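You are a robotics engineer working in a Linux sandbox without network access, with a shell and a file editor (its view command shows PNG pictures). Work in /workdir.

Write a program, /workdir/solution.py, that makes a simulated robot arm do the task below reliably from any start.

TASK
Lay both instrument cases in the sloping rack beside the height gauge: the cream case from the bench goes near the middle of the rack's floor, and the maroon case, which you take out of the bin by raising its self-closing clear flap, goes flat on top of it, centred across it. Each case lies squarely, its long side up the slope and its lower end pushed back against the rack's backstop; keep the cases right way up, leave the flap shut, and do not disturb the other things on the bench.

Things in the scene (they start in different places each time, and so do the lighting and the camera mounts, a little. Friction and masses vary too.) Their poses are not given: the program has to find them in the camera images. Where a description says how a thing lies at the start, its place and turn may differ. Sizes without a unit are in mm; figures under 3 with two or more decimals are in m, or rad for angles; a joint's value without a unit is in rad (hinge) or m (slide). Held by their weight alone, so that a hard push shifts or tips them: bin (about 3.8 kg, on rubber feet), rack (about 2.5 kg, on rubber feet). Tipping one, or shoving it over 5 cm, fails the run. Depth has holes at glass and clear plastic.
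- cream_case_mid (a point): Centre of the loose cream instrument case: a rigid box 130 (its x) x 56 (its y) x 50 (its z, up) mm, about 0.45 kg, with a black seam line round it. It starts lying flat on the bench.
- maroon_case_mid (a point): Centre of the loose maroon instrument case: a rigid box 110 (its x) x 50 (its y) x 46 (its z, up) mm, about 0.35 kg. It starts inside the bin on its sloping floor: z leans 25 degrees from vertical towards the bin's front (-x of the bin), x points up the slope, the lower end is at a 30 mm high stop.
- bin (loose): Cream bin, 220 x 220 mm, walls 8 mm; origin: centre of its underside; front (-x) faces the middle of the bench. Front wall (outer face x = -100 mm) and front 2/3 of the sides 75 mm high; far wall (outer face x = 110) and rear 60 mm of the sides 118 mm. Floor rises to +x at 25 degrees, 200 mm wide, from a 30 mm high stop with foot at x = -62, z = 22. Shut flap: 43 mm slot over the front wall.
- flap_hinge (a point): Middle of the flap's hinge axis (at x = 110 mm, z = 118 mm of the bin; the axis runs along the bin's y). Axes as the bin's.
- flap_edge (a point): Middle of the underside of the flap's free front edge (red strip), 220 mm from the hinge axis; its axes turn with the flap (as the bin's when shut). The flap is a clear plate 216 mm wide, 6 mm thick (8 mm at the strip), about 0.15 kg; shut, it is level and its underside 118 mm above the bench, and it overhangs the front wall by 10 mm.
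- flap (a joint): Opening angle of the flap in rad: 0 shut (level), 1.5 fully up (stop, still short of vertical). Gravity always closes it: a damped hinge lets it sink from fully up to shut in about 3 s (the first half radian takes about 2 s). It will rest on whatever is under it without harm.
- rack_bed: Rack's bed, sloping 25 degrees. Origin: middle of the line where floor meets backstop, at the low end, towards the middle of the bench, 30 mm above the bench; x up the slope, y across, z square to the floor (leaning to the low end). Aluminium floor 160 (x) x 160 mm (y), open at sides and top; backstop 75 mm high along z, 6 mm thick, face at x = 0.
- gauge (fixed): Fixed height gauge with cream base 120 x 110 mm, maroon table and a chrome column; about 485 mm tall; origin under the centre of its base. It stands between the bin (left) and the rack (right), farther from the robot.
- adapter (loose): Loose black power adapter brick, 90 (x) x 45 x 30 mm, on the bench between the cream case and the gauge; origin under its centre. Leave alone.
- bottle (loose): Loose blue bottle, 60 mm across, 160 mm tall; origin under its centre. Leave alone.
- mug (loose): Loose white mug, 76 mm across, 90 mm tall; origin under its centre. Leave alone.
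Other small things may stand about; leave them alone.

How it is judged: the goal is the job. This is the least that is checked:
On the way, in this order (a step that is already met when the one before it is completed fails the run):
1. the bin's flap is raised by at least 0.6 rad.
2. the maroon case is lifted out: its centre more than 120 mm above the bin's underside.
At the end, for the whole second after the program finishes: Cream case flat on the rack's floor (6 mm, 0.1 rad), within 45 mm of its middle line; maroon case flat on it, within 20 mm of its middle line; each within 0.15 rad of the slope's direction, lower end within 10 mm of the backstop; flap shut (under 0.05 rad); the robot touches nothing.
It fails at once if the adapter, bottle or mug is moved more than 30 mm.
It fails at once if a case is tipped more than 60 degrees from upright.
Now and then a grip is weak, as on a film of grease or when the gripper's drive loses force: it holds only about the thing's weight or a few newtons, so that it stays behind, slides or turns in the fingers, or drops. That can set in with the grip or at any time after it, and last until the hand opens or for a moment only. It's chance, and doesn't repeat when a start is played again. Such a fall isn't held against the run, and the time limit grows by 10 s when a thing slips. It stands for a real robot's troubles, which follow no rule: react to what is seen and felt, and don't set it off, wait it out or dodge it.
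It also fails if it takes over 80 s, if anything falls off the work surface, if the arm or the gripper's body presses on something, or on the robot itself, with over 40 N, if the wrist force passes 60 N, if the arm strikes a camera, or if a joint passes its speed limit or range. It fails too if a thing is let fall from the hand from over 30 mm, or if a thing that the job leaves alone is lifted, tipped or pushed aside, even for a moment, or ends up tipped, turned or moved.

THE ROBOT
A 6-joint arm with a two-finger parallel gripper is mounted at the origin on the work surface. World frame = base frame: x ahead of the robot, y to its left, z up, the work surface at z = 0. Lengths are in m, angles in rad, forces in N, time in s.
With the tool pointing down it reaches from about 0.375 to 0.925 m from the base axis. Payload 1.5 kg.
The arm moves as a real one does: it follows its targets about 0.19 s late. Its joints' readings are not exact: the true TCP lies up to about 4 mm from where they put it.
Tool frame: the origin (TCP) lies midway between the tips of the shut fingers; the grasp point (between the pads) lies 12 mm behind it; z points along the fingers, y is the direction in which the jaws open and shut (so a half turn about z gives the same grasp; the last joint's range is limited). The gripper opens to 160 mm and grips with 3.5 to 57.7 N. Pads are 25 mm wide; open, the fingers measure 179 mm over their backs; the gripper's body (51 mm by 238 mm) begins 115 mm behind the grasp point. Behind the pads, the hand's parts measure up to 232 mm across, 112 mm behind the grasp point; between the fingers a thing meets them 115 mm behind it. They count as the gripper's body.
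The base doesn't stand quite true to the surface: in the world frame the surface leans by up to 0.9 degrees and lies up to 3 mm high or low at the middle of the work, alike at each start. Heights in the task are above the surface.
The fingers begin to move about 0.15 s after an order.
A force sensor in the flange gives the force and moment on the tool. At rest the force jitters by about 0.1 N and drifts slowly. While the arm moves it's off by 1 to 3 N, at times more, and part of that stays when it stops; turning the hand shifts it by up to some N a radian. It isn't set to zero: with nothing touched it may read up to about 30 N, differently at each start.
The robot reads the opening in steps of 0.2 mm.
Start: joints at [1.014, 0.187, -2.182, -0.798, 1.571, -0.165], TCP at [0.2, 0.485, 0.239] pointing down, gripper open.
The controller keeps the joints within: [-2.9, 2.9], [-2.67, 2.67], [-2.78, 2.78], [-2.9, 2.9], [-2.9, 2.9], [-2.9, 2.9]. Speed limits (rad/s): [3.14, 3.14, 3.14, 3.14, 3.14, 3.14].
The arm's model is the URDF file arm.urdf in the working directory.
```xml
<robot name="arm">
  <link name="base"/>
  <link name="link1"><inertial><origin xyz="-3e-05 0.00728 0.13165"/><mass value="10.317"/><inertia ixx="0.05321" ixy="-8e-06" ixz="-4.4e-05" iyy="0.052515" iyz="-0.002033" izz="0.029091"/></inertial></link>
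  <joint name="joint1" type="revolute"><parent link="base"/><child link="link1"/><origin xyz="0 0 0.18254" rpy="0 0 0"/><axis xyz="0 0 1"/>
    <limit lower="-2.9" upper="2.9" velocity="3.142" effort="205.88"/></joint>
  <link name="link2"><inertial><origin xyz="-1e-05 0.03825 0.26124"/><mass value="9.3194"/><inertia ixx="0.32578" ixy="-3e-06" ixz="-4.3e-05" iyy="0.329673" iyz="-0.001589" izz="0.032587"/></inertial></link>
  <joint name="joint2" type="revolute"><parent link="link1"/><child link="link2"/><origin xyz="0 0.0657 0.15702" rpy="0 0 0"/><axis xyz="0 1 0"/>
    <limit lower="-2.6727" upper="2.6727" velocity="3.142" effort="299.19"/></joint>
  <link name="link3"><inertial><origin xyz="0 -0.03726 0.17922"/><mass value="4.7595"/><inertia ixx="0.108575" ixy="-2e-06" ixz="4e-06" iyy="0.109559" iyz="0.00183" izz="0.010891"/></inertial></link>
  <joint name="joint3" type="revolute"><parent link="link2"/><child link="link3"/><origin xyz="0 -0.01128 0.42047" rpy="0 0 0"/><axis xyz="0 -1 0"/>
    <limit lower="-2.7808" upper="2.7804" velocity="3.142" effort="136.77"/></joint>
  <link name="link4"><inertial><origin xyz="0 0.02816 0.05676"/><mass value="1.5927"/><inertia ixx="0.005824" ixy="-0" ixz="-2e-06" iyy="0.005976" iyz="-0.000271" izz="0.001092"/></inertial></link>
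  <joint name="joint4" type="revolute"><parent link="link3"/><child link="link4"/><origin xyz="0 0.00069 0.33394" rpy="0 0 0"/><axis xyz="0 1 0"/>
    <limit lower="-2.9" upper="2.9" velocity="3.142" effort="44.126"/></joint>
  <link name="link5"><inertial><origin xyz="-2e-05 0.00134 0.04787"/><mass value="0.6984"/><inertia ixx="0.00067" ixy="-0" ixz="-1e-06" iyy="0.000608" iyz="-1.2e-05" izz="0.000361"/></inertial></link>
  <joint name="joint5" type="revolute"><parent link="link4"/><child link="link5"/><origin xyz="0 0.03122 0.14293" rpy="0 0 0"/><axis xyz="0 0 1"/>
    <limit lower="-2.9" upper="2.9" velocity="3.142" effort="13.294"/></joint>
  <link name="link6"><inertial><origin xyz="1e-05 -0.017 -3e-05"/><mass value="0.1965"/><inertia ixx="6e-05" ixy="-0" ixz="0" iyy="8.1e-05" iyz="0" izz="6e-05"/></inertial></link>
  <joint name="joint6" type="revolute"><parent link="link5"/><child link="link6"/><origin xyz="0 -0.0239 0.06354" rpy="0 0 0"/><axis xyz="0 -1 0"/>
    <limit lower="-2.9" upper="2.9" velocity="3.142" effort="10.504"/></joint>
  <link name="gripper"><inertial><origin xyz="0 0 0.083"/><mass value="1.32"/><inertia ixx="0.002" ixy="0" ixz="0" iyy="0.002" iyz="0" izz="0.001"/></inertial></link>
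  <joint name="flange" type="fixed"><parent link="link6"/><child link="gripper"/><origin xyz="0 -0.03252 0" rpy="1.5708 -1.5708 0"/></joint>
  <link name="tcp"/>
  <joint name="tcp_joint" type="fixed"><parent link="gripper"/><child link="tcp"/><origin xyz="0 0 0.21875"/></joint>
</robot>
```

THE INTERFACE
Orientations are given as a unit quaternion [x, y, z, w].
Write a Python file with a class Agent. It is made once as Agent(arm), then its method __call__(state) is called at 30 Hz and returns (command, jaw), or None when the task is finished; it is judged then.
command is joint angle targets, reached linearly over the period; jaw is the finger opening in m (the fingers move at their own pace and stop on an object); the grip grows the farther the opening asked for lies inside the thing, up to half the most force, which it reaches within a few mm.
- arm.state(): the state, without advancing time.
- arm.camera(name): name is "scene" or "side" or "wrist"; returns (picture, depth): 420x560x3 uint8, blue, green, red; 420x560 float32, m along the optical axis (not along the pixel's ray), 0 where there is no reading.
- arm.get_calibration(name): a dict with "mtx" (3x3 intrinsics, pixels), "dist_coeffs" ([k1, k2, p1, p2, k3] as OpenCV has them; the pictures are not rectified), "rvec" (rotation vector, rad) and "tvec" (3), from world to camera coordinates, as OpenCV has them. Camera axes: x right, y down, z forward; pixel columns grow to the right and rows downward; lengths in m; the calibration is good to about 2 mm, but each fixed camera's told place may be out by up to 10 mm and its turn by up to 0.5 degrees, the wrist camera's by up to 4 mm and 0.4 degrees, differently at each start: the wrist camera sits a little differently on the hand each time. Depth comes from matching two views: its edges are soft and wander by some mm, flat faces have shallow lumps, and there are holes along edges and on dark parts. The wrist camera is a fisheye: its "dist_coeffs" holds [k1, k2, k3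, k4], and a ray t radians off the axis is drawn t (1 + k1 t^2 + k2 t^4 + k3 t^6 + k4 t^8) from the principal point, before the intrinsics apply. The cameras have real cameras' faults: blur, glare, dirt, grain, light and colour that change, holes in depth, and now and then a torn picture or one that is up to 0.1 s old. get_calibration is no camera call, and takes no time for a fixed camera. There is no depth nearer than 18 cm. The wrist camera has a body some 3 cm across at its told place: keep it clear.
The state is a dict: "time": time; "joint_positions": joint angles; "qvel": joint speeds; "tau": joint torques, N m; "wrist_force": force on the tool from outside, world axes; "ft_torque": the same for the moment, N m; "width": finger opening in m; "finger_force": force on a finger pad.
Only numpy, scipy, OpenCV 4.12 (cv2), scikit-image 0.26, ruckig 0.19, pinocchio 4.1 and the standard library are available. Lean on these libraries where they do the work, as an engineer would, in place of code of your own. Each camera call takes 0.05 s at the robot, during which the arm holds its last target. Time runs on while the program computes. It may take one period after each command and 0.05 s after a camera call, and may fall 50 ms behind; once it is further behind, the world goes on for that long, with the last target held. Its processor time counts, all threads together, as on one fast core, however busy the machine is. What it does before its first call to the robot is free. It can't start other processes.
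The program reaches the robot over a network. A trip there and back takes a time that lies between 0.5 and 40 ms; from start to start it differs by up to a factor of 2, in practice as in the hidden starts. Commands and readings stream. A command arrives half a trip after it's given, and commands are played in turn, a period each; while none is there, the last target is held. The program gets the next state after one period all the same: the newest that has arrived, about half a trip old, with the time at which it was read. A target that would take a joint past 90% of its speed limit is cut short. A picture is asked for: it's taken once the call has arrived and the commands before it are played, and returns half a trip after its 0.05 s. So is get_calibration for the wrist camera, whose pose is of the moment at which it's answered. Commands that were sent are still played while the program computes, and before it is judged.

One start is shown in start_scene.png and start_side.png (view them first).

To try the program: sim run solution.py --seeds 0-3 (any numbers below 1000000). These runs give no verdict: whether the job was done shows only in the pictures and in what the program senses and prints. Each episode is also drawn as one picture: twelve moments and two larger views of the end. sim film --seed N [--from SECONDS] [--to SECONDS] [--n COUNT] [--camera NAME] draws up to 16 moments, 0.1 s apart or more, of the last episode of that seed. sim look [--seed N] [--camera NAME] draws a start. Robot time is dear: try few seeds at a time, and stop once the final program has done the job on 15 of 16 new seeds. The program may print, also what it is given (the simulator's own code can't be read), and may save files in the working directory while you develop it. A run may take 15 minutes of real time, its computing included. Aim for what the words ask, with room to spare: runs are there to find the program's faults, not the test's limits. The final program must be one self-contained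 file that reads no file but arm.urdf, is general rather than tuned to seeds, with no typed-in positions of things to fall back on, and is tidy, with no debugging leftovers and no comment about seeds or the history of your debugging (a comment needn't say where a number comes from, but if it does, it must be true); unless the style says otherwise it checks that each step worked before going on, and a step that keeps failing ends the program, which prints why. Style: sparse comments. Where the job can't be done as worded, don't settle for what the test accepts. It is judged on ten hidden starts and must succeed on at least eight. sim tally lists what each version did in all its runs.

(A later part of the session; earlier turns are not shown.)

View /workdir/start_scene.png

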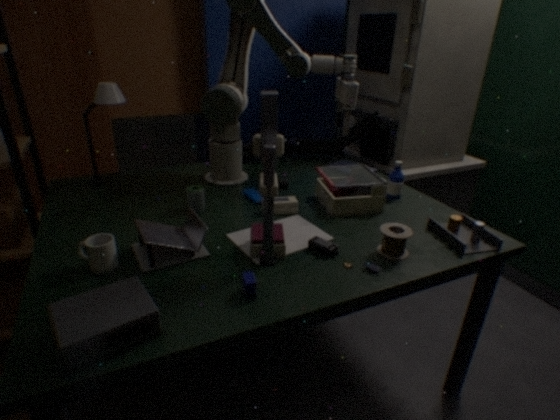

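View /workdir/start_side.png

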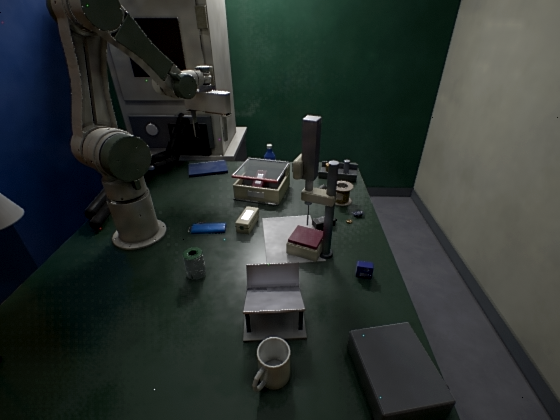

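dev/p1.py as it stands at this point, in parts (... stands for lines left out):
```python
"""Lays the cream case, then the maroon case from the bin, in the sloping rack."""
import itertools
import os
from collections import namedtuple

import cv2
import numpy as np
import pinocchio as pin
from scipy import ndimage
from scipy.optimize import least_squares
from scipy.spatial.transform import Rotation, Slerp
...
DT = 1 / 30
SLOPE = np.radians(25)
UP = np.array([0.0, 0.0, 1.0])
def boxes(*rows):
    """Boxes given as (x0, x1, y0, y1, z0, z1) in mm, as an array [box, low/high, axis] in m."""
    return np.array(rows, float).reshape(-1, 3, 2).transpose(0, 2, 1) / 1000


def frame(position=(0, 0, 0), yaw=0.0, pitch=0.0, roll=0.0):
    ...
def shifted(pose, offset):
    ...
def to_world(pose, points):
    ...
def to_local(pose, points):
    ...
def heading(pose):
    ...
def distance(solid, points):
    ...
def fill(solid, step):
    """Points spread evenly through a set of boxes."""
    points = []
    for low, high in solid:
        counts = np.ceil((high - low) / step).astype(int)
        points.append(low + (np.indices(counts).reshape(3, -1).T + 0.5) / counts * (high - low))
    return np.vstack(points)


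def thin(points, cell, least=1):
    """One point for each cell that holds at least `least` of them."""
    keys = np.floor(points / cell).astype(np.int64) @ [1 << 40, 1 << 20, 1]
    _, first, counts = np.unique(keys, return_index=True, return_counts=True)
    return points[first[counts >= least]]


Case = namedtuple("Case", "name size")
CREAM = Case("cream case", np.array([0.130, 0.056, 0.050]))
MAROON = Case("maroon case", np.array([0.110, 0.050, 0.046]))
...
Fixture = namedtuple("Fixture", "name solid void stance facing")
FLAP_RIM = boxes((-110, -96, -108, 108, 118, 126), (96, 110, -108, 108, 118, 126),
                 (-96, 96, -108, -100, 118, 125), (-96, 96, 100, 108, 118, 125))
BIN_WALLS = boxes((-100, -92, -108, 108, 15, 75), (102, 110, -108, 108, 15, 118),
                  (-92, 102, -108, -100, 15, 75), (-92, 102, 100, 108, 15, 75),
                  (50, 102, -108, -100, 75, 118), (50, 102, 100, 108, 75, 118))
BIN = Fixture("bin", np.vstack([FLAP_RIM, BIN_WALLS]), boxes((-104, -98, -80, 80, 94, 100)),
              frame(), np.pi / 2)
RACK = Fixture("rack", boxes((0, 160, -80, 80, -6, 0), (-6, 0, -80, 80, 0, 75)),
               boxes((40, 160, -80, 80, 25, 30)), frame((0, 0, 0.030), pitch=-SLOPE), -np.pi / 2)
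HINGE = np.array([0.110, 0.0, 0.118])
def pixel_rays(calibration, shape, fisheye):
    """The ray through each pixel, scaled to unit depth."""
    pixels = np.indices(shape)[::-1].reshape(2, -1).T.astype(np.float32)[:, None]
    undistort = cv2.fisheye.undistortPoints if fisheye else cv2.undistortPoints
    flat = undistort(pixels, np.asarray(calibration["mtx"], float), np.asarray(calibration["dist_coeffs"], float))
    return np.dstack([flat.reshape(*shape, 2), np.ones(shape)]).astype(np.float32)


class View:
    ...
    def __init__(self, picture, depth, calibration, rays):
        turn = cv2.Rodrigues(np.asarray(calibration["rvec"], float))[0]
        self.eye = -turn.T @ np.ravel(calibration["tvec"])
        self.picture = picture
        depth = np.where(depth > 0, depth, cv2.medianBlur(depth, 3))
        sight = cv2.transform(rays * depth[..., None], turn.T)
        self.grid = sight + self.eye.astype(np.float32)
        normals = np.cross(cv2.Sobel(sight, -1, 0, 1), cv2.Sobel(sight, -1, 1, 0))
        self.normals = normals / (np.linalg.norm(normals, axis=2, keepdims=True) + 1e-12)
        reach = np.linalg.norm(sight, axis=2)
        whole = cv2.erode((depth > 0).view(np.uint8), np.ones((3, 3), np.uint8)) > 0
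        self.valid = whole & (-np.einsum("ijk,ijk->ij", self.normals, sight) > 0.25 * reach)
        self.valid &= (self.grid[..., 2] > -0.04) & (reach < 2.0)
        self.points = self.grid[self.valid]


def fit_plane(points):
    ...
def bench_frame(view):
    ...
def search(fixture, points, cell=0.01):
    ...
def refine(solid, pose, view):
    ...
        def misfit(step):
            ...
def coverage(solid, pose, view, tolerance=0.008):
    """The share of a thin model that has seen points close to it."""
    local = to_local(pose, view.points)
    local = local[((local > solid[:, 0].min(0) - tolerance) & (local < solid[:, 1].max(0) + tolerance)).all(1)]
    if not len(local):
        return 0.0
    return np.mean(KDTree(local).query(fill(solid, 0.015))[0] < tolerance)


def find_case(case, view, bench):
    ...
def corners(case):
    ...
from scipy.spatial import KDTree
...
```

```bash
cd /workdir; cat > solution.py <<'E'
"""Lays the cream case, then the maroon case from the bin, in the sloping rack.

Poses are 4x4 matrices in the world frame. Each action is a generator of (joint targets, jaw) commands.
"""
import itertools
from collections import namedtuple

import cv2
import numpy as np
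import pinocchio as pin
from scipy import ndimage
from scipy.optimize import least_squares
from scipy.spatial import KDTree
from scipy.spatial.transform import Rotation

cv2.setNumThreads(1)

DT = 1 / 30
UP = np.array([0.0, 0.0, 1.0])


class Failure(Exception):
    """The job cannot go on."""


class Trouble(Exception):
    """A step went wrong and may be tried again."""


class Bump(Trouble):
    """The hand met something in what should be free space."""


# ---------------------------------------------------------------- geometry

def frame(position=(0, 0, 0), yaw=0.0, pitch=0.0, roll=0.0):
    pose = np.eye(4)
    pose[:3, :3] = pin.rpy.rpyToMatrix(roll, pitch, yaw)
    pose[:3, 3] = position
    return pose


def shifted(pose, offset):
    moved = pose.copy()
    moved[:3, 3] += offset
    return moved


def backed_off(tool, length):
    return shifted(tool, -length * tool[:3, 2])


def relative(base, pose):
    return np.linalg.inv(base) @ pose


def to_world(pose, points):
    return points @ pose[:3, :3].T + pose[:3, 3]


def to_local(pose, points):
    return (points - pose[:3, 3]) @ pose[:3, :3]


def tilt(pose):
    return np.arccos(np.clip(pose[2, 2], -1, 1))


def boxes(*rows):
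    """Boxes given as (x0, x1, y0, y1, z0, z1) in mm, as an array [box, low/high, axis] in m."""
    return np.array(rows, float).reshape(-1, 3, 2).transpose(0, 2, 1) / 1000


def distance(solid, points):
    """Distance of each point from a set of boxes; zero inside."""
    gaps = [points - np.clip(points, low, high) for low, high in solid]
    return np.sqrt(np.min([np.einsum("...i,...i", gap, gap) for gap in gaps], axis=0))


def fill(solid, step):
    """Points spread evenly through a set of boxes."""
    points = []
    for low, high in solid:
        counts = np.ceil((high - low) / step).astype(int)
        points.append(low + (np.indices(counts).reshape(3, -1).T + 0.5) / counts * (high - low))
    return np.vstack(points)


def thin(points, cell, least=1):
    """One point for each cell that holds at least `least` of them."""
    keys = np.floor(points / cell).astype(np.int64) @ [1 << 40, 1 << 20, 1]
    _, first, counts = np.unique(keys, return_index=True, return_counts=True)
    return points[first[counts >= least]]


def fit_plane(points):
    """A frame in the best plane through the points, with z on the plane's upper side."""
    axes = np.linalg.eigh(np.cov(points.T))[1]
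    normal = axes[:, 0] * np.sign(axes[2, 0])
    pose = np.eye(4)
    pose[:3] = np.c_[axes[:, 2], np.cross(normal, axes[:, 2]), normal, points.mean(0)]
    return pose


# ---------------------------------------------------------------- the things

class Case:
    def __init__(self, name, size):
        self.name = name
        self.size = np.array(size) / 1000
        self.solid = np.array([[-self.size / 2, self.size / 2]])
        self.corners = np.array(list(itertools.product((-0.5, 0.5), repeat=3))) * self.size
        self.pose = None

    def lowest(self, pose):
        return to_world(pose, self.corners)[:, 2].min()


SLOPE = np.radians(25)
FLAP_RIM = boxes((-110, -96, -108, 108, 118, 126), (96, 110, -108, 108, 118, 126),
                 (-96, 96, -108, -100, 118, 125), (-96, 96, 100, 108, 118, 125))
FLAP_PLATE = boxes((-110, 110, -108, 108, 118, 126))
BIN_WALLS = boxes((-100, -92, -108, 108, 15, 75), (102, 110, -108, 108, 15, 118),
                  (-92, 102, -108, -100, 15, 75), (-92, 102, 100, 108, 15, 75),
                  (50, 102, -108, -100, 75, 118), (50, 102, 100, 108, 75, 118))
BIN_BULK = boxes((-110, 110, -110, 110, 0, 126))
RACK_BED = boxes((0, 160, -80, 80, -6, 0), (-6, 0, -80, 80, 0, 75))
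HINGE = np.array([0.110, 0.0, 0.118])
FLAP_LENGTH = 0.220
FRONT_WALL_TOP = 0.075
FLAP_OVERHANG = 0.010

# marks: parts that the cameras see well; void: space that must be empty; stance: the frame of one that
# stands at the origin; facing: the heading of an x axis that points away from the middle of the bench.
Fixture = namedtuple("Fixture", "name solid marks void stance facing")
BIN = Fixture("bin", np.vstack([FLAP_RIM, BIN_WALLS]),
              np.vstack([FLAP_RIM, boxes((-100, -92, -108, 108, 25, 75))]),
              boxes((-60, 60, -70, 70, 120, 126)), frame(), np.pi / 2)
RACK = Fixture("rack", RACK_BED, RACK_BED, boxes((40, 160, -80, 80, 25, 30)),
               frame((0, 0, 0.030), pitch=-SLOPE), -np.pi / 2)


# ---------------------------------------------------------------- perception

def pixel_rays(calibration, fisheye, shape=(420, 560)):
    """The ray through each pixel, scaled to unit depth."""
    pixels = np.indices(shape)[::-1].reshape(2, -1).T.astype(np.float32)[:, None]
    undistort = cv2.fisheye.undistortPoints if fisheye else cv2.undistortPoints
    flat = undistort(pixels, np.asarray(calibration["mtx"], float), np.asarray(calibration["dist_coeffs"], float))
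    return np.dstack([flat.reshape(*shape, 2), np.ones(shape)]).astype(np.float32)


class View:
    """A depth picture as world points with normals; `valid` leaves out the smeared pixels at edges."""

    def __init__(self, picture, depth, calibration, rays):
        turn = cv2.Rodrigues(np.asarray(calibration["rvec"], float))[0]
        eye = -turn.T @ np.ravel(calibration["tvec"])
        depth = np.where(depth > 0, depth, cv2.medianBlur(depth, 3))
        sight = cv2.transform(rays * depth[..., None], turn.T)
        reach = np.linalg.norm(sight, axis=2)
        normals = np.cross(cv2.Sobel(sight, -1, 0, 1), cv2.Sobel(sight, -1, 1, 0))
        self.picture = picture
        self.grid = sight + eye.astype(np.float32)
        self.normals = normals / (np.linalg.norm(normals, axis=2, keepdims=True) + 1e-12)
        self.read = (depth > 0) & (self.grid[..., 2] > -0.04) & (reach < 2.0)
        self.valid = cv2.erode(self.read.view(np.uint8), np.ones((3, 3), np.uint8)) > 0
        self.valid &= -np.einsum("ijk,ijk->ij", self.normals, sight) > 0.25 * reach
        self.points = self.grid[self.valid]


def bench_frame(view):
    """The frame that lies in the bench's surface at the robot's base."""
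    points = view.points[::13].astype(float)
    points = points[(np.abs(points[:, 2]) < 0.035) & (points[:, 0] > 0.15) & (np.linalg.norm(points, axis=1) < 0.95)]
    if len(points) < 100:
        raise Trouble("the bench is not in the picture")
    terms = np.c_[points[:, :2], np.ones(len(points))]
    a, b, c = least_squares(lambda k: terms @ k - points[:, 2], [0, 0, np.median(points[:, 2])],
                            jac=lambda k: terms, loss="cauchy", f_scale=0.002).x
    return frame((0, 0, c), pitch=-a, roll=b)


def search(fixture, points, cell=0.01):
    """Pose of a fixture among points in the bench's frame, to within a cell."""
    low, shape, margin = np.array([0.1, -0.8, 0.0]), np.array([100, 160, 16]), 20
    cells = np.round((points - low) / cell).astype(int)
    empty = np.ones(shape, bool)
    empty[tuple(cells[((cells >= (0, 0, 2)) & (cells < shape)).all(1)].T)] = False
    near = np.exp(-0.5 * ndimage.distance_transform_edt(empty) ** 2).astype(np.float32).transpose(2, 0, 1).copy()
    marks, void = fill(fixture.marks, 0.025), fill(fixture.void, 0.025)
    weights = np.r_[np.full(len(marks), 1 / len(marks)), np.full(len(void), -0.3 / len(void))].astype(np.float32)
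    nx, ny = shape[:2] - 2 * margin
    best, pose = 0.55, None
    for yaw in fixture.facing + np.radians(np.arange(-60, 61, 5)):
        stance = frame(yaw=yaw) @ fixture.stance
        offsets = np.round(to_world(stance, np.vstack([marks, void])) / cell).astype(int) + (margin, margin, 0)
        score = sum(weight * near[k, i:i + nx, j:j + ny] for (i, j, k), weight in zip(offsets, weights))
        i, j = np.unravel_index(score.argmax(), score.shape)
        if score[i, j] > best:
            best, pose = score[i, j], shifted(stance, low + cell * np.array([i + margin, j + margin, 0]))
    if pose is None:
        raise Trouble(f"the {fixture.name} is not to be seen")
    return pose


def refine(fixture, pose, view):
    """Fit a fixture to a view, matching each point to the faces that point its way."""
    nearby = view.valid & (np.abs(view.grid - pose[:3, 3].astype(np.float32)).max(2) < 0.2)
    stride = nearby.sum() // 12000 + 1
    points, normals = view.grid[nearby][::stride], view.normals[nearby][::stride]
    solid, fitted = fixture.solid, pose
    for gate in (0.015, 0.006):
        local = to_local(fitted, points)
        close = np.flatnonzero(distance(solid, local) < gate)
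        if len(close) < 60:
            raise Trouble(f"too little of the {fixture.name} is in view")
        close = close[::len(close) // 700 + 1]
        local, facing = local[close], normals[close] @ fitted[:3, :3]
        rows, axis = np.arange(len(close)), np.abs(facing).argmax(1)
        faces = solid[:, (facing[rows, axis] > 0).astype(int), axis]

        def misfit(step):
            moved = to_local(frame(step[:3], *step[3:]), local)
            foot = np.clip(moved, solid[:, :1], solid[:, 1:])
            foot[:, rows, axis] = faces
            gaps = moved - foot
            return np.r_[gaps[(gaps ** 2).sum(2).argmin(0), rows].ravel(), 0.3 * step[:3], 0.05 * step[3:]]

        step = least_squares(misfit, np.zeros(6), loss="cauchy", f_scale=gate / 4,
                             x_scale=[1, 1, 1, 10, 10, 10], max_nfev=12, ftol=1e-3).x
        fitted = fitted @ frame(step[:3], *step[3:])
    change = relative(pose, fitted)
    if np.linalg.norm(change[:3, 3]) > 0.03 or tilt(change) > 0.07:
        raise Trouble(f"the {fixture.name} does not fit the picture")
    return fitted


def coverage(solid, pose, view, tolerance=0.007):
    """The share of a thin model that has seen points close to it."""
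    local = to_local(pose, view.grid[view.read])
    local = local[distance(solid, local) < tolerance]
    return np.mean(KDTree(local).query(fill(solid, 0.015))[0] < tolerance) if len(local) else 0.0


def top_faces(view, bench):
    """The flat, roughly level patches of a view, as (frame at the centre with x along, length, width)."""
    height = cv2.transform(view.grid, np.linalg.inv(bench)[2:3])
    smooth = cv2.blur(view.normals, (3, 3))
    flat = view.valid & (height > 0.025) & (height < 0.2) & (smooth[..., 2] > 0.55)
    labels, _ = ndimage.label(flat & (np.linalg.norm(smooth, axis=2) > 0.96))
    counts = np.bincount(labels.ravel())
    for label, window in enumerate(ndimage.find_objects(labels), 1):
        if counts[label] < 120:
            continue
        window = tuple(slice(max(side.start - 25, 0), side.stop + 25) for side in window)
        seed, grid = labels[window] == label, view.grid[window].astype(float)
        aligned = view.normals[window] @ np.median(view.normals[window][seed], axis=0) > 0.9
        inliers = seed & aligned
        for _ in range(2):
            if inliers.sum() < 80:
                break
            top = fit_plane(grid[inliers])
            level = view.read[window] & (np.abs(to_local(top, grid)[..., 2]) < 0.0035)
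            parts, _ = ndimage.label(ndimage.binary_opening(level, np.ones((3, 3))))
            patch = np.isin(parts, np.unique(parts[inliers & (parts > 0)]))
            inliers = patch & aligned
        if inliers.sum() >= 80:
            centre, sides, angle = cv2.minAreaRect(to_local(top, grid[patch])[:, :2].astype(np.float32))
            yield top @ frame((*centre, 0), np.radians(angle + 90 * (sides[0] < sides[1]))), max(sides), min(sides)


def find_case(case, view, bench):
    """Pose of the case's centre, from the patch that best matches its top face, or None."""
    best, found = 0.010, None
    for top, *sides in top_faces(view, bench):
        pose = top @ frame((0, 0, -case.size[2] / 2))
        error = np.abs(sides - case.size[:2] + 0.002).max()
        if error < best and case.lowest(relative(bench, pose)) > -0.008:
            best, found = error, pose
    return found


def grip_seen(case, grip, tool, view):
    """The held case's pose in the tool's frame, corrected for any sliding and turning of its top face.

    A case that has not slid may be too near for depth; the expected grip then stands.
    """
    points = to_local(tool, view.points)
    mine = (np.abs(points[:, 1]) < case.size[1] / 2 - 0.008) & (np.abs(points[:, 0]) < 0.035)
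    mine &= (points[:, 2] > -0.06) & (points[:, 2] < 0.022)
    points = points[mine]
    if len(points) < 150 or np.ptp(points[:, 0]) < 0.012:
        return grip
    terms = np.c_[points[:, 0], np.ones(len(points))]
    slope, depth = least_squares(lambda k: terms @ k - points[:, 2], [0, np.median(points[:, 2])],
                                 jac=lambda k: terms, loss="cauchy", f_scale=0.001).x
    turn = -np.arctan(slope) - np.arctan2(-grip[0, 2], -grip[2, 2])
    pads = frame((0, 0, -PAD_CENTRE))
    turned = pads @ frame(pitch=turn) @ np.linalg.inv(pads) @ grip
    above_top = to_local(turned, np.array([0, 0, depth]))[2] - case.size[2] / 2
    return turned @ frame((0, 0, above_top))


# ---------------------------------------------------------------- the arm

JAW_OPEN = 0.160
PAD_CENTRE = 0.012
FINGER_HALF_WIDTH = 0.0125
HAND = boxes((-26, 26, -119, 119, -220, -124), (-32, 32, -32, 32, -320, -220), (55, 92, -41, -4, -217, -181))
LINK4 = boxes((-42, 42, -100, 70, -42, 42), (-38, 38, -7, 69, 0, 207))
JOINT_LOW = np.array([-2.85, -2.6, -2.73, -2.1, 0.3, -2.85])
JOINT_HIGH = np.array([2.85, 2.6, -0.3, 1.5, 2.84, 2.85])


def fingers(opening):
    half = 500 * opening
    return boxes((-13, 13, half, half + 10, -124, 0), (-13, 13, -half - 10, -half, -124, 0))


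def hand_pose(position, yaw=0.0, lean=0.0):
    """A downward hand with its camera side heading `yaw`, leaning towards that side."""
    return frame(position, yaw, lean, np.pi)


def to_coordinates(tool):
    """Position, lean and turn of the hand: straight lines in these keep the last joint off its limits."""
    back = -tool[:3, 2]
    lean = np.array([-back[1], back[0], 0]) / np.sinc(np.arccos(np.clip(back[2], -1, 1)) / np.pi)
    ahead = pin.exp3(-lean) @ tool[:3, 0]
    bearing = np.arctan2(tool[1, 3], tool[0, 3])
    turn = bearing + (np.arctan2(ahead[1], ahead[0]) - bearing + np.pi) % (2 * np.pi) - np.pi
    return np.r_[tool[:3, 3], lean[:2], turn]


def to_poses(coordinates):
    poses = np.tile(np.eye(4), (len(coordinates), 1, 1))
    lean = Rotation.from_rotvec(np.c_[coordinates[:, 3:5], np.zeros(len(poses))])
    turn = Rotation.from_euler("xz", np.c_[np.full(len(poses), np.pi), coordinates[:, 5]])
    poses[:, :3, :3], poses[:, :3, 3] = (lean * turn).as_matrix(), coordinates[:, :3]
    return poses


def sample_path(waypoints, speed, period):
    """Coordinates along straight legs, each at its speed (m/s; turning counts as distance)."""
    knots = np.array([to_coordinates(pose) for pose in waypoints])
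    legs = np.diff(knots, axis=0)
    lengths = np.max([np.linalg.norm(legs[:, :3], axis=1), 0.28 * np.linalg.norm(legs[:, 3:5], axis=1),
                      0.2 * np.abs(legs[:, 5])], axis=0)
    times = np.r_[0, np.cumsum(lengths / speed + 1e-6)]
    samples = np.linspace(0, times[-1], int(np.ceil(times[-1] / period)) + 1)
    return np.array([np.interp(samples, times, column) for column in knots.T]).T


class Kinematics:
    def __init__(self):
        self.model = pin.buildModelFromUrdf("arm.urdf")
        self.data = self.model.createData()
        self.tcp = self.model.getFrameId("tcp")

    def forward(self, q):
        pin.framesForwardKinematics(self.model, self.data, q)
        return self.data.oMf[self.tcp].homogeneous

    def inverse(self, pose, q=None):
        """Elbow-up joint angles for a tool pose, or None if it is out of reach."""
        if q is None:
            bearing = np.arctan2(pose[1, 3], pose[0, 3])
            q = np.array([bearing, 0.3, -2.1, -0.83, np.pi / 2, bearing - to_coordinates(pose)[5]])
        goal = pin.SE3(pose)
        for _ in range(25):
            pin.framesForwardKinematics(self.model, self.data, q)
            error = pin.log6(self.data.oMf[self.tcp].actInv(goal)).vector
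            if error @ error < 1e-10:
                return q if ((q > JOINT_LOW) & (q < JOINT_HIGH)).all() else None
            step = np.linalg.solve(pin.computeFrameJacobian(self.model, self.data, q, self.tcp), error)
            q = q + step / max(1.0, np.abs(step).max() / 0.4)
        return None

    def crowding(self, poses, obstacles, opening, load=None):
        """For each tool pose: 0 with room to spare, rising to 1 at contact; infinite out of reach."""
        q, links = None, []
        for pose in poses:
            q = self.inverse(pose, q)
            if q is None:
                return np.full(len(poses), np.inf)
            links.append(self.data.oMi[4].homogeneous)
        poses = np.array(poses)
        parts = [(poses, HAND, 0.04), (np.array(links), LINK4, 0.04), (poses, fingers(opening), 0.014)]
        if load:
            parts.append((poses @ load.grip, load.case.solid, 0.035))
        crowding = np.zeros(len(poses))
        for frames, solid, room in parts:
            low, high = solid[:, 0].min(0), solid[:, 1].max(0)
            centres = frames[:, :3, :3] @ ((low + high) / 2) + frames[:, :3, 3]
            groups = obstacles.query_ball_point(centres, np.linalg.norm(high - low) / 2 + room, return_sorted=False)
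            for i, group in enumerate(groups):
                if group:
                    gap = distance(solid, to_local(frames[i], obstacles.data[group])).min()
                    crowding[i] = max(crowding[i], 1 - gap / room)
        return crowding


Load = namedtuple("Load", "case grip")


class Robot:
    """Motion, gripping and sensing."""

    def __init__(self, arm):
        self.arm = arm
        self.kinematics = Kinematics()
        self.rays = {}
        self.state = arm.state()
        self.q = np.array(self.state["joint_positions"])
        self.target = self.kinematics.forward(self.q)
        self.jaw = JAW_OPEN
        self.load = None

    @property
    def tool(self):
        return self.kinematics.forward(np.asarray(self.state["joint_positions"]))

    @property
    def force(self):
        """The wrist force in the tool's axes, where the sensor's offset stays much the same."""
        return self.state["wrist_force"] @ self.tool[:3, :3]

    def step(self, pose=None):
        if pose is not None:
            q = self.kinematics.inverse(pose, self.q)
            if q is None:
                raise Trouble("a pose is out of reach")
            self.q, self.target = q, pose
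        yield self.q, self.jaw
        if self.load and self.state["width"] < self.load.case.size[1] - 0.008:
            name, self.load = self.load.case.name, None
            raise Trouble(f"the {name} slipped out of the fingers")

    def wait(self, seconds):
        for _ in range(round(seconds / DT)):
            yield from self.step()

    def settle(self):
        yield from self.wait(0.2)
        for _ in range(20):
            if np.abs(self.state["qvel"]).max() < 0.015:
                break
            yield from self.step()

    def move(self, waypoints, speed, ramp=0.4, limit=22.0):
        """Go through the waypoints with rounded corners; back away if the wrist force changes by `limit`."""
        path = sample_path([self.target, *waypoints], speed, DT)
        window = np.hanning(round(ramp / DT) + 2)[1:-1]
        path = np.pad(path, ((len(window) // 2,) * 2, (0, 0)), "edge")
        poses = to_poses(ndimage.convolve1d(path, window / window.sum(), axis=0, mode="nearest"))
        rest = self.force
        for i, pose in enumerate(poses):
            yield from self.step(pose)
            change = self.force - rest
            rest = rest + 0.02 * change
            if np.linalg.norm(change) > limit:
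                yield from self.move([poses[max(i - 16, 0)]], 0.6, ramp=0.1, limit=np.inf)
                yield from self.settle()
                raise Bump("the hand bumped into something")

    def touch(self, direction, travel, press=4.0, speed=0.010):
        """Creep along a direction until pushed back with `press` N; returns whether that happened."""
        forces = []
        for _ in range(4):
            yield from self.step()
            forces.append(self.state["wrist_force"] @ direction)
        start, rest, lag = self.target, np.mean(forces), round(0.23 / DT)
        count = int(travel / (speed * DT))
        for i in range(1, count + lag):
            yield from self.step(shifted(start, direction * speed * DT * min(i, count)))
            forces.append(self.state["wrist_force"] @ direction)
            if rest - np.mean(forces[-2:]) > press:
                yield from self.step(shifted(start, direction * speed * DT * (i - lag - 2)))
                yield from self.wait(0.3)
                return True
        return False

    def open(self, width):
        self.load, self.jaw = None, width
        for _ in range(75):
            if abs(self.state["width"] - width) < 0.002:
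                return
            yield from self.step()
        raise Trouble("the fingers are blocked")

    def close(self, load):
        self.jaw = load.case.size[1] - 0.02
        widths = []
        for _ in range(60):
            yield from self.step()
            widths.append(self.state["width"])
            if len(widths) > 10 and np.ptp(widths[-4:]) < 0.0003:
                break
        if abs(widths[-1] - load.case.size[1]) > 0.005:
            raise Trouble(f"the fingers did not close on the {load.case.name}")
        self.load = load

    def snap(self, camera):
        picture, depth = self.arm.camera(camera)
        calibration = self.arm.get_calibration(camera)
        if camera not in self.rays:
            self.rays[camera] = pixel_rays(calibration, camera == "wrist")
        return View(picture, depth, calibration, self.rays[camera])

    def look(self, interpret, tries=3):
        """Hold still and return what `interpret` makes of a wrist view; a bad picture is retaken."""
        yield from self.settle()
        for remaining in reversed(range(tries)):
            try:
                return interpret(self.snap("wrist"))
            except Trouble:
                if not remaining:
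                    raise
            yield from self.step()


# ---------------------------------------------------------------- the job

FREE_SPEED = 0.38
CARRY_SPEED = 0.26
NEAR_SPEED = 0.13
GRIP_DEPTH = 0.016
APPROACH = 0.06
TRIAL_LIFT = 0.018
CARRY_HEIGHT = 0.135
FLAP_RAISED = 1.42
HOLD_LEAN = np.radians(25)
MOST_CROWDING = 0.85
ATTEMPTS = 4
OVERVIEWS = [hand_pose((0.41, y, 0.38), lean=-0.14) for y in (0.03, -0.2, 0.25)]

Plan = namedtuple("Plan", "grasp opening load reverse")


class Agent:
    def __init__(self, arm):
        self.robot = Robot(arm)
        self.crowding = self.robot.kinematics.crowding
        self.cream = Case("cream case", (130, 56, 50))
        self.maroon = Case("maroon case", (110, 50, 46))
        self.bench = self.bin = self.rack = self.clutter = None
        self.commands = self.run()

    def __call__(self, state):
        self.robot.state = state
        return next(self.commands, None)

    def run(self):
        try:
            yield from self.survey()
            for _ in range(2):
                yield from self.stow(self.cream)
                yield from self.stow(self.maroon)
                if (yield from self.inspect()):
                    print("Both cases are in the rack and the flap is shut.")
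                    return
            raise Failure("the cases do not stay in place")
        except (Failure, Trouble) as reason:
            print(f"Stopped: {reason}.")

    # Finding things

    def survey(self):
        """Map the bench: tall things from the fixed cameras, then everything from above."""
        robot = self.robot
        views = [robot.snap(camera) for camera in ("scene", "side")]
        distant = np.vstack([to_local(bench_frame(view), view.points) for view in views])
        distant = distant[(distant[:, 2] > 0.015) & (distant[:, 2] < 0.55) & (np.abs(distant[:, :2]).max(1) < 0.95)]
        joints = [robot.tool[:3, 3]] + [robot.kinematics.data.oMi[i].translation for i in (6, 4, 3, 2, 1)]
        skeleton = np.vstack([np.linspace(a, b, 12) for a, b in zip(joints, joints[1:])])
        tall = thin(distant[(distant[:, 2] > 0.14) & (distant[:, 0] > 0)], 0.012, 2)
        tall = tall[KDTree(skeleton).query(tall)[0] > 0.17]
        pedestal = np.array([(0.1 * np.cos(a), 0.1 * np.sin(a), z)
                             for a in np.linspace(-1.5, 1.5, 13) for z in np.linspace(0, 0.42, 15)])
        self.clutter = np.vstack([tall, pedestal])

        def interpret(view):
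            self.bench = bench_frame(view)
            seen = to_local(self.bench, view.grid[view.read])
            seen = np.vstack([seen[seen[:, 2] > 0.015], distant])
            self.bin, self.rack = (refine(fixture, self.bench @ search(fixture, seen), view) for fixture in (BIN, RACK))
            self.cream.pose = find_case(self.cream, view, self.bench)
            points = view.points[to_local(self.bench, view.points)[:, 2] > 0.015]
            points = thin(points[np.linalg.norm(points, axis=1) < 0.95], 0.008, 2)
            points = points[distance(fingers(JAW_OPEN), to_local(robot.tool, points)) > 0.05]
            for solid, pose in ((BIN_BULK, self.bin), (RACK_BED, self.rack)):
                points = points[distance(solid, to_local(pose, points)) > 0.015]
            return points

        yield from self.travel(OVERVIEWS[0])
        self.clutter = np.vstack([self.clutter, (yield from robot.look(interpret))])
        if self.cream.pose is None:
            yield from self.seek(self.cream)
        self.clutter = self.clutter[distance(self.cream.solid, to_local(self.cream.pose, self.clutter)) > 0.012]

    def spot(self, case, view):
        pose = find_case(case, view, self.bench)
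        if pose is None:
            raise Trouble(f"the {case.name} is not to be seen")
        case.pose = pose

    def seek(self, case, places=OVERVIEWS):
        """Look for a case from above. A maroon case that is nowhere to be seen is taken to be under the flap."""
        case.pose = None
        for place in places:
            yield from self.travel(place, jaw=JAW_OPEN)
            try:
                return (yield from self.robot.look(lambda view: self.spot(case, view), tries=2))
            except Trouble:
                continue
        if case is self.cream:
            raise Failure("the cream case is nowhere to be seen lying the right way up")

    # Keeping clear

    def obstacles(self, without=None, flap_shut=True):
        solids = [(RACK_BED, self.rack), (BIN_WALLS, self.bin)] + [(FLAP_PLATE, self.bin)] * flap_shut
        solids += [(case.solid, case.pose) for case in (self.cream, self.maroon) if case is not without]
        return KDTree(np.vstack([self.clutter] + [to_world(pose, fill(solid, 0.012))
                                                  for solid, pose in solids if pose is not None]))

    def over_bin(self, tool):
        return self.bin is not None and (np.abs(to_local(self.bin, tool[:3, 3])) < (0.11, 0.11, 0.34)).all()

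    def route(self, goal, opening, without=None):
        """Waypoints to a goal, drawn in towards the base and raised as far as the obstacles demand."""
        start, load = self.robot.target, self.robot.load
        leaving_bin = self.over_bin(start) and not self.over_bin(goal)
        obstacles = self.obstacles(load.case if load else without, flap_shut=not leaving_bin)
        first = start
        if leaving_bin:
            first = shifted(start, -self.bin[:3, 0] * (to_local(self.bin, start[:3, 3])[0] + 0.14))

        def via(pose, farthest, lowest):
            underside = load.case.lowest(pose @ load.grip) if load else pose[2, 3]
            return shifted(pose, (min(farthest - pose[0, 3], 0), 0, max(lowest - underside, 0)))

        options = [] if leaving_bin else [[goal]]
        for farthest, lowest in itertools.product((np.inf, 0.52, 0.47, 0.42, 0.38), (0.06, CARRY_HEIGHT, 0.19)):
            options.append([via(first, farthest, lowest), via(goal, farthest, lowest), goal])
        paths = [sample_path([start, *waypoints], 1.0, 0.025) for waypoints in options]
        best, choice, tried = np.inf, None, []
        for path, waypoints in sorted(zip(paths, options), key=lambda pair: len(pair[0])):
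            if 0.02 * len(path) > best or any(np.array_equal(path, other) for other in tried):
                continue
            tried.append(path)
            crowding = self.crowding(to_poses(path), obstacles, opening, load)
            cost = 0.02 * len(path) + np.sum(crowding ** 2) + 100 * (crowding[1:-1] > MOST_CROWDING).any()
            if cost < best:
                best, choice = cost, waypoints
        if best >= 100:
            raise Trouble("there is no clear way for the hand")
        return choice

    def travel(self, goal, jaw=None, without=None):
        robot = self.robot
        jaw = robot.jaw if jaw is None else jaw
        waypoints = self.route(goal, max(jaw, robot.jaw), without)
        robot.jaw = jaw
        yield from robot.move(waypoints, CARRY_SPEED if robot.load else FREE_SPEED)

    def roomiest(self, paths, opening, obstacles):
        """The path with the most room, favouring those early in the list."""
        best, choice = np.inf, None
        for rank, path in enumerate(paths):
            if 0.02 * rank < best:
                crowding = self.crowding(path, obstacles, opening).max()
                if crowding < MOST_CROWDING and crowding ** 2 + 0.02 * rank < best:
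                    best, choice = crowding ** 2 + 0.02 * rank, path
        if choice is None:
            raise Trouble("there is no room for the hand")
        return choice

    def vantage(self, grasp):
        """A pose from which the wrist camera sees the whole of a case that could be held at `grasp`."""
        options = [[shifted(backed_off(grasp, height), (-inward, 0, 0))]
                   for inward in (0, 0.03, 0.06) for height in (0.11, 0.085)]
        return self.roomiest(options, JAW_OPEN, self.obstacles())[0]

    # Where the cases belong

    def seat(self, case, reverse=False):
        x, _, z = case.size / 2
        y = 0.0
        if case is self.maroon:
            y, z = self.cream_seat[1, 3], z + self.cream.size[2]
        return self.rack @ frame((x, y, z), yaw=np.pi * reverse)

    def misplacement(self, case):
        """What is wrong with how a case lies; empty when it is in its seat."""
        if case.pose is None:
            return "it is not in the rack"
        error = relative(self.seat(case), case.pose)
        checks = (("gap to the backstop", error[0, 3], 0.006),
                  ("side offset", error[1, 3], 0.025 if case is self.cream else 0.010),
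                  ("height", error[2, 3], 0.005), ("tilt", tilt(error), 0.07), ("skew", error[1, 0], 0.08))
        return ", ".join(f"{name} {value:.3f}" for name, value, most in checks if abs(value) > most)

    def plan(self, case, in_bin=False):
        """Choose a grip that leaves the hand room both where the case lies and in the rack."""
        obstacles = self.obstacles(case, flap_shut=not in_bin)
        turn_now = to_coordinates(self.robot.target)[5]
        best, choice = np.inf, None
        for pitch, side in itertools.product(np.radians([0, 12, -12, 24, -24, 35, -35]), (0, np.pi)):
            pads = hand_pose((0, 0, case.size[2] / 2 - GRIP_DEPTH), side, pitch)
            hold = backed_off(pads, -PAD_CENTRE)
            grasp = case.pose @ hold
            if in_bin:
                camera, _, pointing = relative(self.bin, grasp)[0, :3]
                if camera > -0.3 or pointing < 0.2:
                    continue
            turn = to_coordinates(grasp)[5]
            base = abs(pitch) * 0.3 + abs(turn - turn_now) * 0.01
            if base > best:
                continue
            approach = [grasp, backed_off(grasp, APPROACH), shifted(grasp, 0.05 * UP)]
            tight, opening = min((max(self.crowding(approach, obstacles, case.size[1] + 2 * gap).max(), 1 - gap / 0.016),
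                                  case.size[1] + 2 * gap) for gap in (0.016, 0.012, 0.008))
            for reverse in (False, True):
                load = Load(case, np.linalg.inv(hold))
                release = self.seat(case, reverse) @ hold
                poses = [release, backed_off(release, APPROACH), self.above(release, load)]
                snug = self.crowding(poses, obstacles, case.size[1] + 0.02).max()
                cost = base + tight ** 2 + snug ** 2 + abs(to_coordinates(release)[5] - turn) * 0.015
                if max(tight, snug) < MOST_CROWDING and cost < best:
                    best, choice = cost, Plan(grasp, opening, load, reverse)
        if choice is None:
            raise Trouble(f"there is no room to grip the {case.name}")
        return choice

    def above(self, release, load):
        """The pose over a release pose at which the held case clears the backstop."""
        tool = shifted(release, 0.015 * self.rack[:3, 0])
        return shifted(tool, UP * (CARRY_HEIGHT - load.case.lowest(relative(self.bench, tool @ load.grip))))

    # Handling the cases

    def stow(self, case):
        for attempt in range(ATTEMPTS + 1):
            fault = self.misplacement(case)
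            if not fault:
                if case is self.cream:
                    self.cream_seat = relative(self.rack, case.pose)
                return
            if attempt == ATTEMPTS:
                raise Failure(f"the {case.name} is still not in place ({fault})")
            try:
                plan = yield from (self.pick_from_bin(case) if case.pose is None else self.pick(case))
                yield from self.place(plan)
            except Trouble as trouble:
                print(f"Trying again: {trouble}.")
                yield from self.recover(case)

    def recover(self, case):
        robot = self.robot
        if robot.load:
            raise Failure(f"the {case.name} cannot be set down safely")
        in_bin = self.over_bin(robot.target)
        case.pose = None
        yield from robot.open(max(robot.jaw, case.size[1] + 0.016))
        yield from robot.move([shifted(robot.target, UP * max(0.17 - robot.target[2, 3], 0.02))], NEAR_SPEED)
        yield from self.seek(case, OVERVIEWS[:1] if in_bin else OVERVIEWS)

    def pick(self, case):
        robot = self.robot
        yield from self.travel(self.vantage(self.plan(case).grasp), jaw=JAW_OPEN)
        yield from robot.look(lambda view: self.spot(case, view))
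        plan = self.plan(case)
        yield from self.travel(backed_off(plan.grasp, APPROACH), jaw=plan.opening)
        yield from robot.open(plan.opening)
        yield from robot.move([plan.grasp], NEAR_SPEED, limit=12.0)
        yield from self.take(plan)
        return plan

    def take(self, plan):
        """Close on the case and lift it a little; grip it afresh if it does not come along."""
        robot, case = self.robot, plan.load.case
        normal = case.pose[:3, 2]
        lift = TRIAL_LIFT * (UP + normal) / np.linalg.norm(UP + normal)
        for _ in range(3):
            yield from robot.settle()
            yield from robot.close(plan.load)
            yield from robot.move([shifted(plan.grasp, lift)], 0.06, ramp=0.3)
            if (yield from self.check_grip()) < 0.007:
                return
            print(f"The {case.name} slid in the fingers; gripping it again.")
            yield from robot.touch(-lift / TRIAL_LIFT, TRIAL_LIFT, speed=0.015)
            yield from robot.open(plan.opening)
            yield from robot.move([plan.grasp], 0.06, limit=12.0)
        raise Trouble(f"the {case.name} keeps sliding in the fingers")

    def check_grip(self, view=None):
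        """Update how the case sits in the fingers; returns how far its corners have moved there."""
        robot = self.robot
        view = view or (yield from robot.look(lambda view: view))
        case, grip = robot.load
        seen = grip_seen(case, grip, robot.tool, view)
        moved = np.linalg.norm(to_world(seen, case.corners) - to_world(grip, case.corners), axis=1).max()
        if moved > 0.004:
            robot.load = Load(case, seen)
        return moved

    def flap_arc(self, lean, side, yaw):
        """Tool poses that bring the shut fingertips under the flap's edge and then swing it up."""
        overlap = 0.016
        steepness = np.tan(lean) * np.cos(yaw)
        height = (HINGE[2] - overlap / steepness + FRONT_WALL_TOP + (overlap - FLAP_OVERHANG) * steepness) / 2
        tips = [(FLAP_LENGTH + 0.02, height - HINGE[2], 0), (FLAP_LENGTH - overlap, height - HINGE[2], 0)]
        for angle in np.linspace(0, FLAP_RAISED, 11):
            radius = np.interp(angle, (0.4, 1.0), (FLAP_LENGTH - overlap, FLAP_LENGTH - 0.032))
            tips.append((radius * np.cos(angle), radius * np.sin(angle), np.interp(angle, (0.3, 1.3), (0, 1))))
        poses = []
        for ahead, up, share in tips:
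            corner = hand_pose(HINGE + (-ahead, side * (1 - share), up), np.pi + yaw * (1 - share),
                               lean + (HOLD_LEAN - lean) * share)
            poses.append(self.bin @ corner @ frame((FINGER_HALF_WIDTH, 0, 0)))
        return poses

    def pick_from_bin(self, case):
        """Swing the flap up with the fingertips, look under it, and reach the case before it has sunk."""
        robot = self.robot
        inward = -np.sign(self.bin[0, 1])
        options = [[self.bin @ hand_pose((-0.14, inward * side, 0.19), np.pi, lean)]
                   for lean in (0.35, 0.2) for side in (0, 0.04, 0.08)]
        yield from self.travel(self.roomiest(options, 0.0, self.obstacles())[0], jaw=0.0)
        self.bin = yield from robot.look(lambda view: refine(BIN, self.bin, view))
        arcs = [self.flap_arc(lean, inward * side, -inward * yaw) for lean in np.radians([50, 43, 37])
                for yaw in (0, 0.3) for side in (0, 0.04, 0.075)]
        outside = KDTree(self.clutter)
        arc = self.roomiest(arcs, 0.0, outside)
        yield from self.travel(arc[0])
        yield from robot.open(0.0)
        yield from robot.move(arc[1:2], 0.08, ramp=0.3, limit=10.0)
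        yield from robot.wait(0.1)
        yield from robot.move(arc[2:], np.interp(range(len(arc) - 2), (0, 3), (0.1, 0.25)), limit=14.0)
        robot.jaw = case.size[1] + 0.032
        yield from robot.look(lambda view: self.spot(case, view))
        plan = self.plan(case, in_bin=True)
        yield from robot.open(plan.opening)
        yield from robot.move([backed_off(plan.grasp, APPROACH), plan.grasp], np.array([FREE_SPEED, NEAR_SPEED]))
        yield from self.take(plan)
        below_wall = FRONT_WALL_TOP - case.lowest(relative(self.bin, robot.target @ robot.load.grip))
        yield from robot.move([shifted(robot.target, UP * (below_wall + 0.035))], NEAR_SPEED)
        return plan

    def release_pose(self, plan):
        case, grip = self.robot.load
        return self.seat(case, plan.reverse) @ np.linalg.inv(grip)

    def place(self, plan):
        """Carry the held case to its seat, feel for the backstop and the floor, let go and look."""
        robot, case = self.robot, plan.load.case
        case.pose = None
        for remaining in reversed(range(3)):
            try:
                yield from self.travel(self.above(self.release_pose(plan), robot.load))
                view = yield from robot.look(self.sight_rack)
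                moved = yield from self.check_grip(view)
                along, _, normal = self.rack[:3, :3].T
                gap, drop = 0.007 + 0.6 * moved, 0.006 + 0.2 * moved
                hover = shifted(self.release_pose(plan), gap * along + drop * normal)
                yield from robot.move([self.above(self.release_pose(plan), robot.load), hover], NEAR_SPEED, limit=12.0)
                break
            except Bump:
                if not remaining:
                    raise
                yield from self.check_grip()
        yield from robot.settle()
        yield from robot.touch(-along, 2 * gap)
        if not (yield from robot.touch(-normal, drop + 0.012)):
            print(f"The {case.name} was not felt to land.")
        grasp = robot.target
        yield from robot.open(case.size[1] + 0.02)
        yield from robot.move([backed_off(grasp, APPROACH)], NEAR_SPEED, limit=12.0)
        yield from self.travel(self.vantage(grasp), jaw=JAW_OPEN)
        yield from robot.open(JAW_OPEN)
        yield from robot.look(lambda view: self.spot(case, self.sight_rack(view)))

    def sight_rack(self, view):
        self.rack = refine(RACK, self.rack, view)
        return view

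    def inspect(self):
        """From above: is the flap shut, and is the pile still in place?"""
        def interpret(view):
            self.bin = refine(BIN, self.bin, view)
            if coverage(FLAP_RIM[:1], self.bin, view) < 0.4:
                raise Trouble("the flap is not shut")

        yield from self.travel(OVERVIEWS[0])
        yield from self.robot.look(interpret)
        return True
E
cat > dev/hooks.py <<'E'

# ======== dev hooks
import pickle, time, os
np.set_printoptions(precision=4, suppress=True, linewidth=200)
_A=Agent
def _show(T): return 'None' if T is None else str(np.r_[T[:3,3]*1000,np.degrees(Rotation.from_matrix(T[:3,:3]).as_euler('ZYX'))].round(1))
class _Arm:
    def __init__(s,arm,rec): s.arm=arm;s.rec=rec
    def state(s): return s.arm.state()
    def camera(s,n): s.last=s.arm.camera(n); return s.last
    def get_calibration(s,n):
        c=s.arm.get_calibration(n); s.rec['views'].append((n,s.last,c,s.rec['log'][-1][0] if s.rec['log'] else None)); return c
def _trace(cls,name,fmt=None):
    f=getattr(cls,name)
    import inspect
    if inspect.isgeneratorfunction(f):
        def g(self,*a,**k):
            t=_T[0]; r=yield from f(self,*a,**k)
            _P(f'{t:5.1f}-{_T[0]:5.1f} {name} '+(fmt(self,a,r) if fmt else '')); return r
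    else:
        def g(self,*a,**k):
            c=time.process_time(); r=f(self,*a,**k)
            _P(f'{_T[0]:5.1f} {name} cpu={time.process_time()-c:.2f} '+(fmt(self,a,r) if fmt else '')); return r
    setattr(cls,name,g)
_T=[0.0];_L=[]
def _P(s): _L.append(s)
_print=print
def print(*a): _print(f'{_T[0]:.1f}',*a); _P(f'{_T[0]:5.1f} >>> '+' '.join(map(str,a)))
_trace(_A,'survey',lambda s,a,r:f'bin {_show(s.bin)} rack {_show(s.rack)} cream {_show(s.cream.pose)} n={len(s.clutter)}')
_trace(_A,'plan',lambda s,a,r:f'{_show(r.grasp)} open {r.opening:.3f} grip {_show(r.load.grip)} rev {r.reverse}')
_trace(_A,'route',lambda s,a,r:' '.join(str((p[:3,3]*1000).round()) for p in r))
_trace(_A,'spot',lambda s,a,r:f'{a[0].name} {_show(a[0].pose)} in rack {_show(relative(s.rack,a[0].pose))} in bin {_show(relative(s.bin,a[0].pose))}')
_trace(_A,'sight_rack',lambda s,a,r:_show(s.rack))
_trace(_A,'check_grip',lambda s,a,r:f'{r:.4f} {_show(s.robot.load.grip)}')
_trace(_A,'roomiest',lambda s,a,r:str([i for i,p in enumerate(a[0]) if p is r]))
_trace(Robot,'touch',lambda s,a,r:f'{r} {(s.target[:3,3]*1000).round(1)}')
_trace(Robot,'close',lambda s,a,r:f"{s.state['width']:.4f} {s.state['finger_force']:.1f}")
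for _n in ('pick','pick_from_bin','place','recover','inspect'): _trace(_A,_n)
class Agent(_A):
    def __init__(s,arm):
        s.rec={'log':[],'views':[],'lines':_L}; super().__init__(_Arm(arm,s.rec))
    def save(s):
        k=int(abs(s.rec['views'][1][2]['tvec'][0])*1e6)
        s.rec['model']=dict(bin=s.bin,rack=s.rack,bench=s.bench,clutter=s.clutter)
        pickle.dump(s.rec,open(f'/workdir/data/r{k}.pkl','wb')); open(f'/workdir/data/r{k}.txt','w').write('\n'.join(_L)+'\n')
        for c in (s.cream,s.maroon):
            if c.pose is not None: _print('  ',c.name,_show(relative(s.rack,c.pose)))
        _print('   log',k)
    def __call__(s,st):
        _T[0]=st['time']; s.rec['log'].append([st,None])
        if len(s.rec['log'])==1:
            r=super().__call__(st); s.k=int(abs(s.rec['views'][1][2]['tvec'][0])*1e6); s.n=0; s.rec['log'][-1][1]=r; return r
        try: r=super().__call__(st)
        except Exception:
            s.save(); raise
        s.rec['log'][-1][1]=r
        if len(_L)>s.n: s.n=len(_L); open(f'/workdir/data/r{s.k}.txt','w').write('\n'.join(_L)+'\n')
        if r is None: s.save()
        return r
E
cat > dev/go.sh <<'E'
#!/bin/bash
cd /workdir; cat solution.py dev/hooks.py $2 > dev/dbg.py; sim run dev/dbg.py --seeds $1
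E
chmod +x dev/go.sh; dev/go.sh 1-1; cat data/r*.txt
```

```text
seed 1: ran (21.8 s, 0.64 s of it while the program computed)
  peaks (forces smoothed over 0.04 s; joint_speed as a share of its limit): {'wrist_N': 2.45, 'joint_speed': 0.59}
  printed:
    4.7 Trying again: the cream case is not to be seen.
    9.1 Trying again: the cream case is not to be seen.
    13.5 Trying again: the cream case is not to be seen.
    17.9 Trying again: the cream case is not to be seen.
    20.3 Stopped: the cream case is still not in place (gap to the backstop -0.172, height 0.020, tilt 0.438, skew -0.979).
       cream case [-107.5  -22.7   44.6  -79.5    5.   -24.6]
       log 575845
seed 1 drawn, picture: /workdir/pics/film_31_1.png
1 run
  0.0 route cpu=0.00 [410.  30. 380.]
  0.0-  2.5 survey bin [594.2 242.3   5.6  93.2   0.1  -0.8] rack [ 551.2 -155.7   36.8  -84.3  -25.6    0.9] cream [ 516.2  -42.8   30.3 -162.     0.8    0.2] n=3021
  2.5 plan cpu=0.02 [518.6 -42.   27.6  18.  -12.8 179.8] open 0.088 grip [ -1.9  -0.   -3.2 180.   12.  180. ] rev False
  2.5 roomiest cpu=0.00 [0]
  2.5 route cpu=0.01 [495. -49. 135.]
  4.7 >>> Trying again: the cream case is not to be seen.
  5.5 route cpu=0.01 [410.  30. 380.]
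  7.0 spot cpu=0.02 cream case [515.6 -42.7  30.3  16.9  -0.8  -0.5] in rack [-107.4  -23.6   44.6   99.8   -4.7   24.8] in bin [-280.2   94.2   25.6  -76.4   -0.1   -0.2]
  4.7-  7.0 recover 
  7.0 plan cpu=0.01 [518.1 -42.   27.6  17.  -12.8 179.5] open 0.088 grip [ -1.9  -0.   -3.2  -0.  -12.  180. ] rev True
  7.0 roomiest cpu=0.00 [0]
  7.0 route cpu=0.01 [494. -48. 135.]
  9.1 >>> Trying again: the cream case is not to be seen.
  9.9 route cpu=0.01 [410.  30. 380.]
 11.5 spot cpu=0.02 cream case [ 516.6  -42.8   30.2 -162.6    0.8    0.3] in rack [-107.3  -22.7   44.4  -79.7    4.8  -25. ] in bin [-280.3   93.2   25.5  104.1    0.    -0. ]
  9.1- 11.5 recover 
 11.5 plan cpu=0.02 [519.  -42.1  27.5  17.4 -12.8 179.7] open 0.088 grip [ -1.9  -0.   -3.2 180.   12.  180. ] rev False
 11.5 roomiest cpu=0.00 [0]
 11.5 route cpu=0.01 [496. -49. 135.]
 13.5 >>> Trying again: the cream case is not to be seen.
 14.4 route cpu=0.00 [410.  30. 380.]
 15.9 spot cpu=0.02 cream case [ 516.7  -42.9   30.4 -162.5    0.7    0.6] in rack [-107.1  -22.5   44.5  -79.6    4.8  -24.7] in bin [-280.5   93.1   25.6  104.3   -0.1    0.3]
 13.5- 15.9 recover 
 15.9 plan cpu=0.02 [519.2 -42.2  27.7  17.7 -12.7 179.4] open 0.088 grip [ -1.9  -0.   -3.2 180.   12.  180. ] rev False
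 15.9 roomiest cpu=0.00 [0]
 15.9 route cpu=0.01 [496. -48. 135.]
 17.9 >>> Trying again: the cream case is not to be seen.
 18.8 route cpu=0.01 [410.  30. 380.]
 20.3 spot cpu=0.02 cream case [ 516.5  -42.6   30.3 -162.3    0.8    0.7] in rack [-107.5  -22.7   44.6  -79.5    5.   -24.6] in bin [-280.1   93.3   25.6  104.5    0.1    0.4]
 17.9- 20.3 recover 
 20.3 >>> Stopped: the cream case is still not in place (gap to the backstop -0.172, height 0.020, tilt 0.438, skew -0.979).
```

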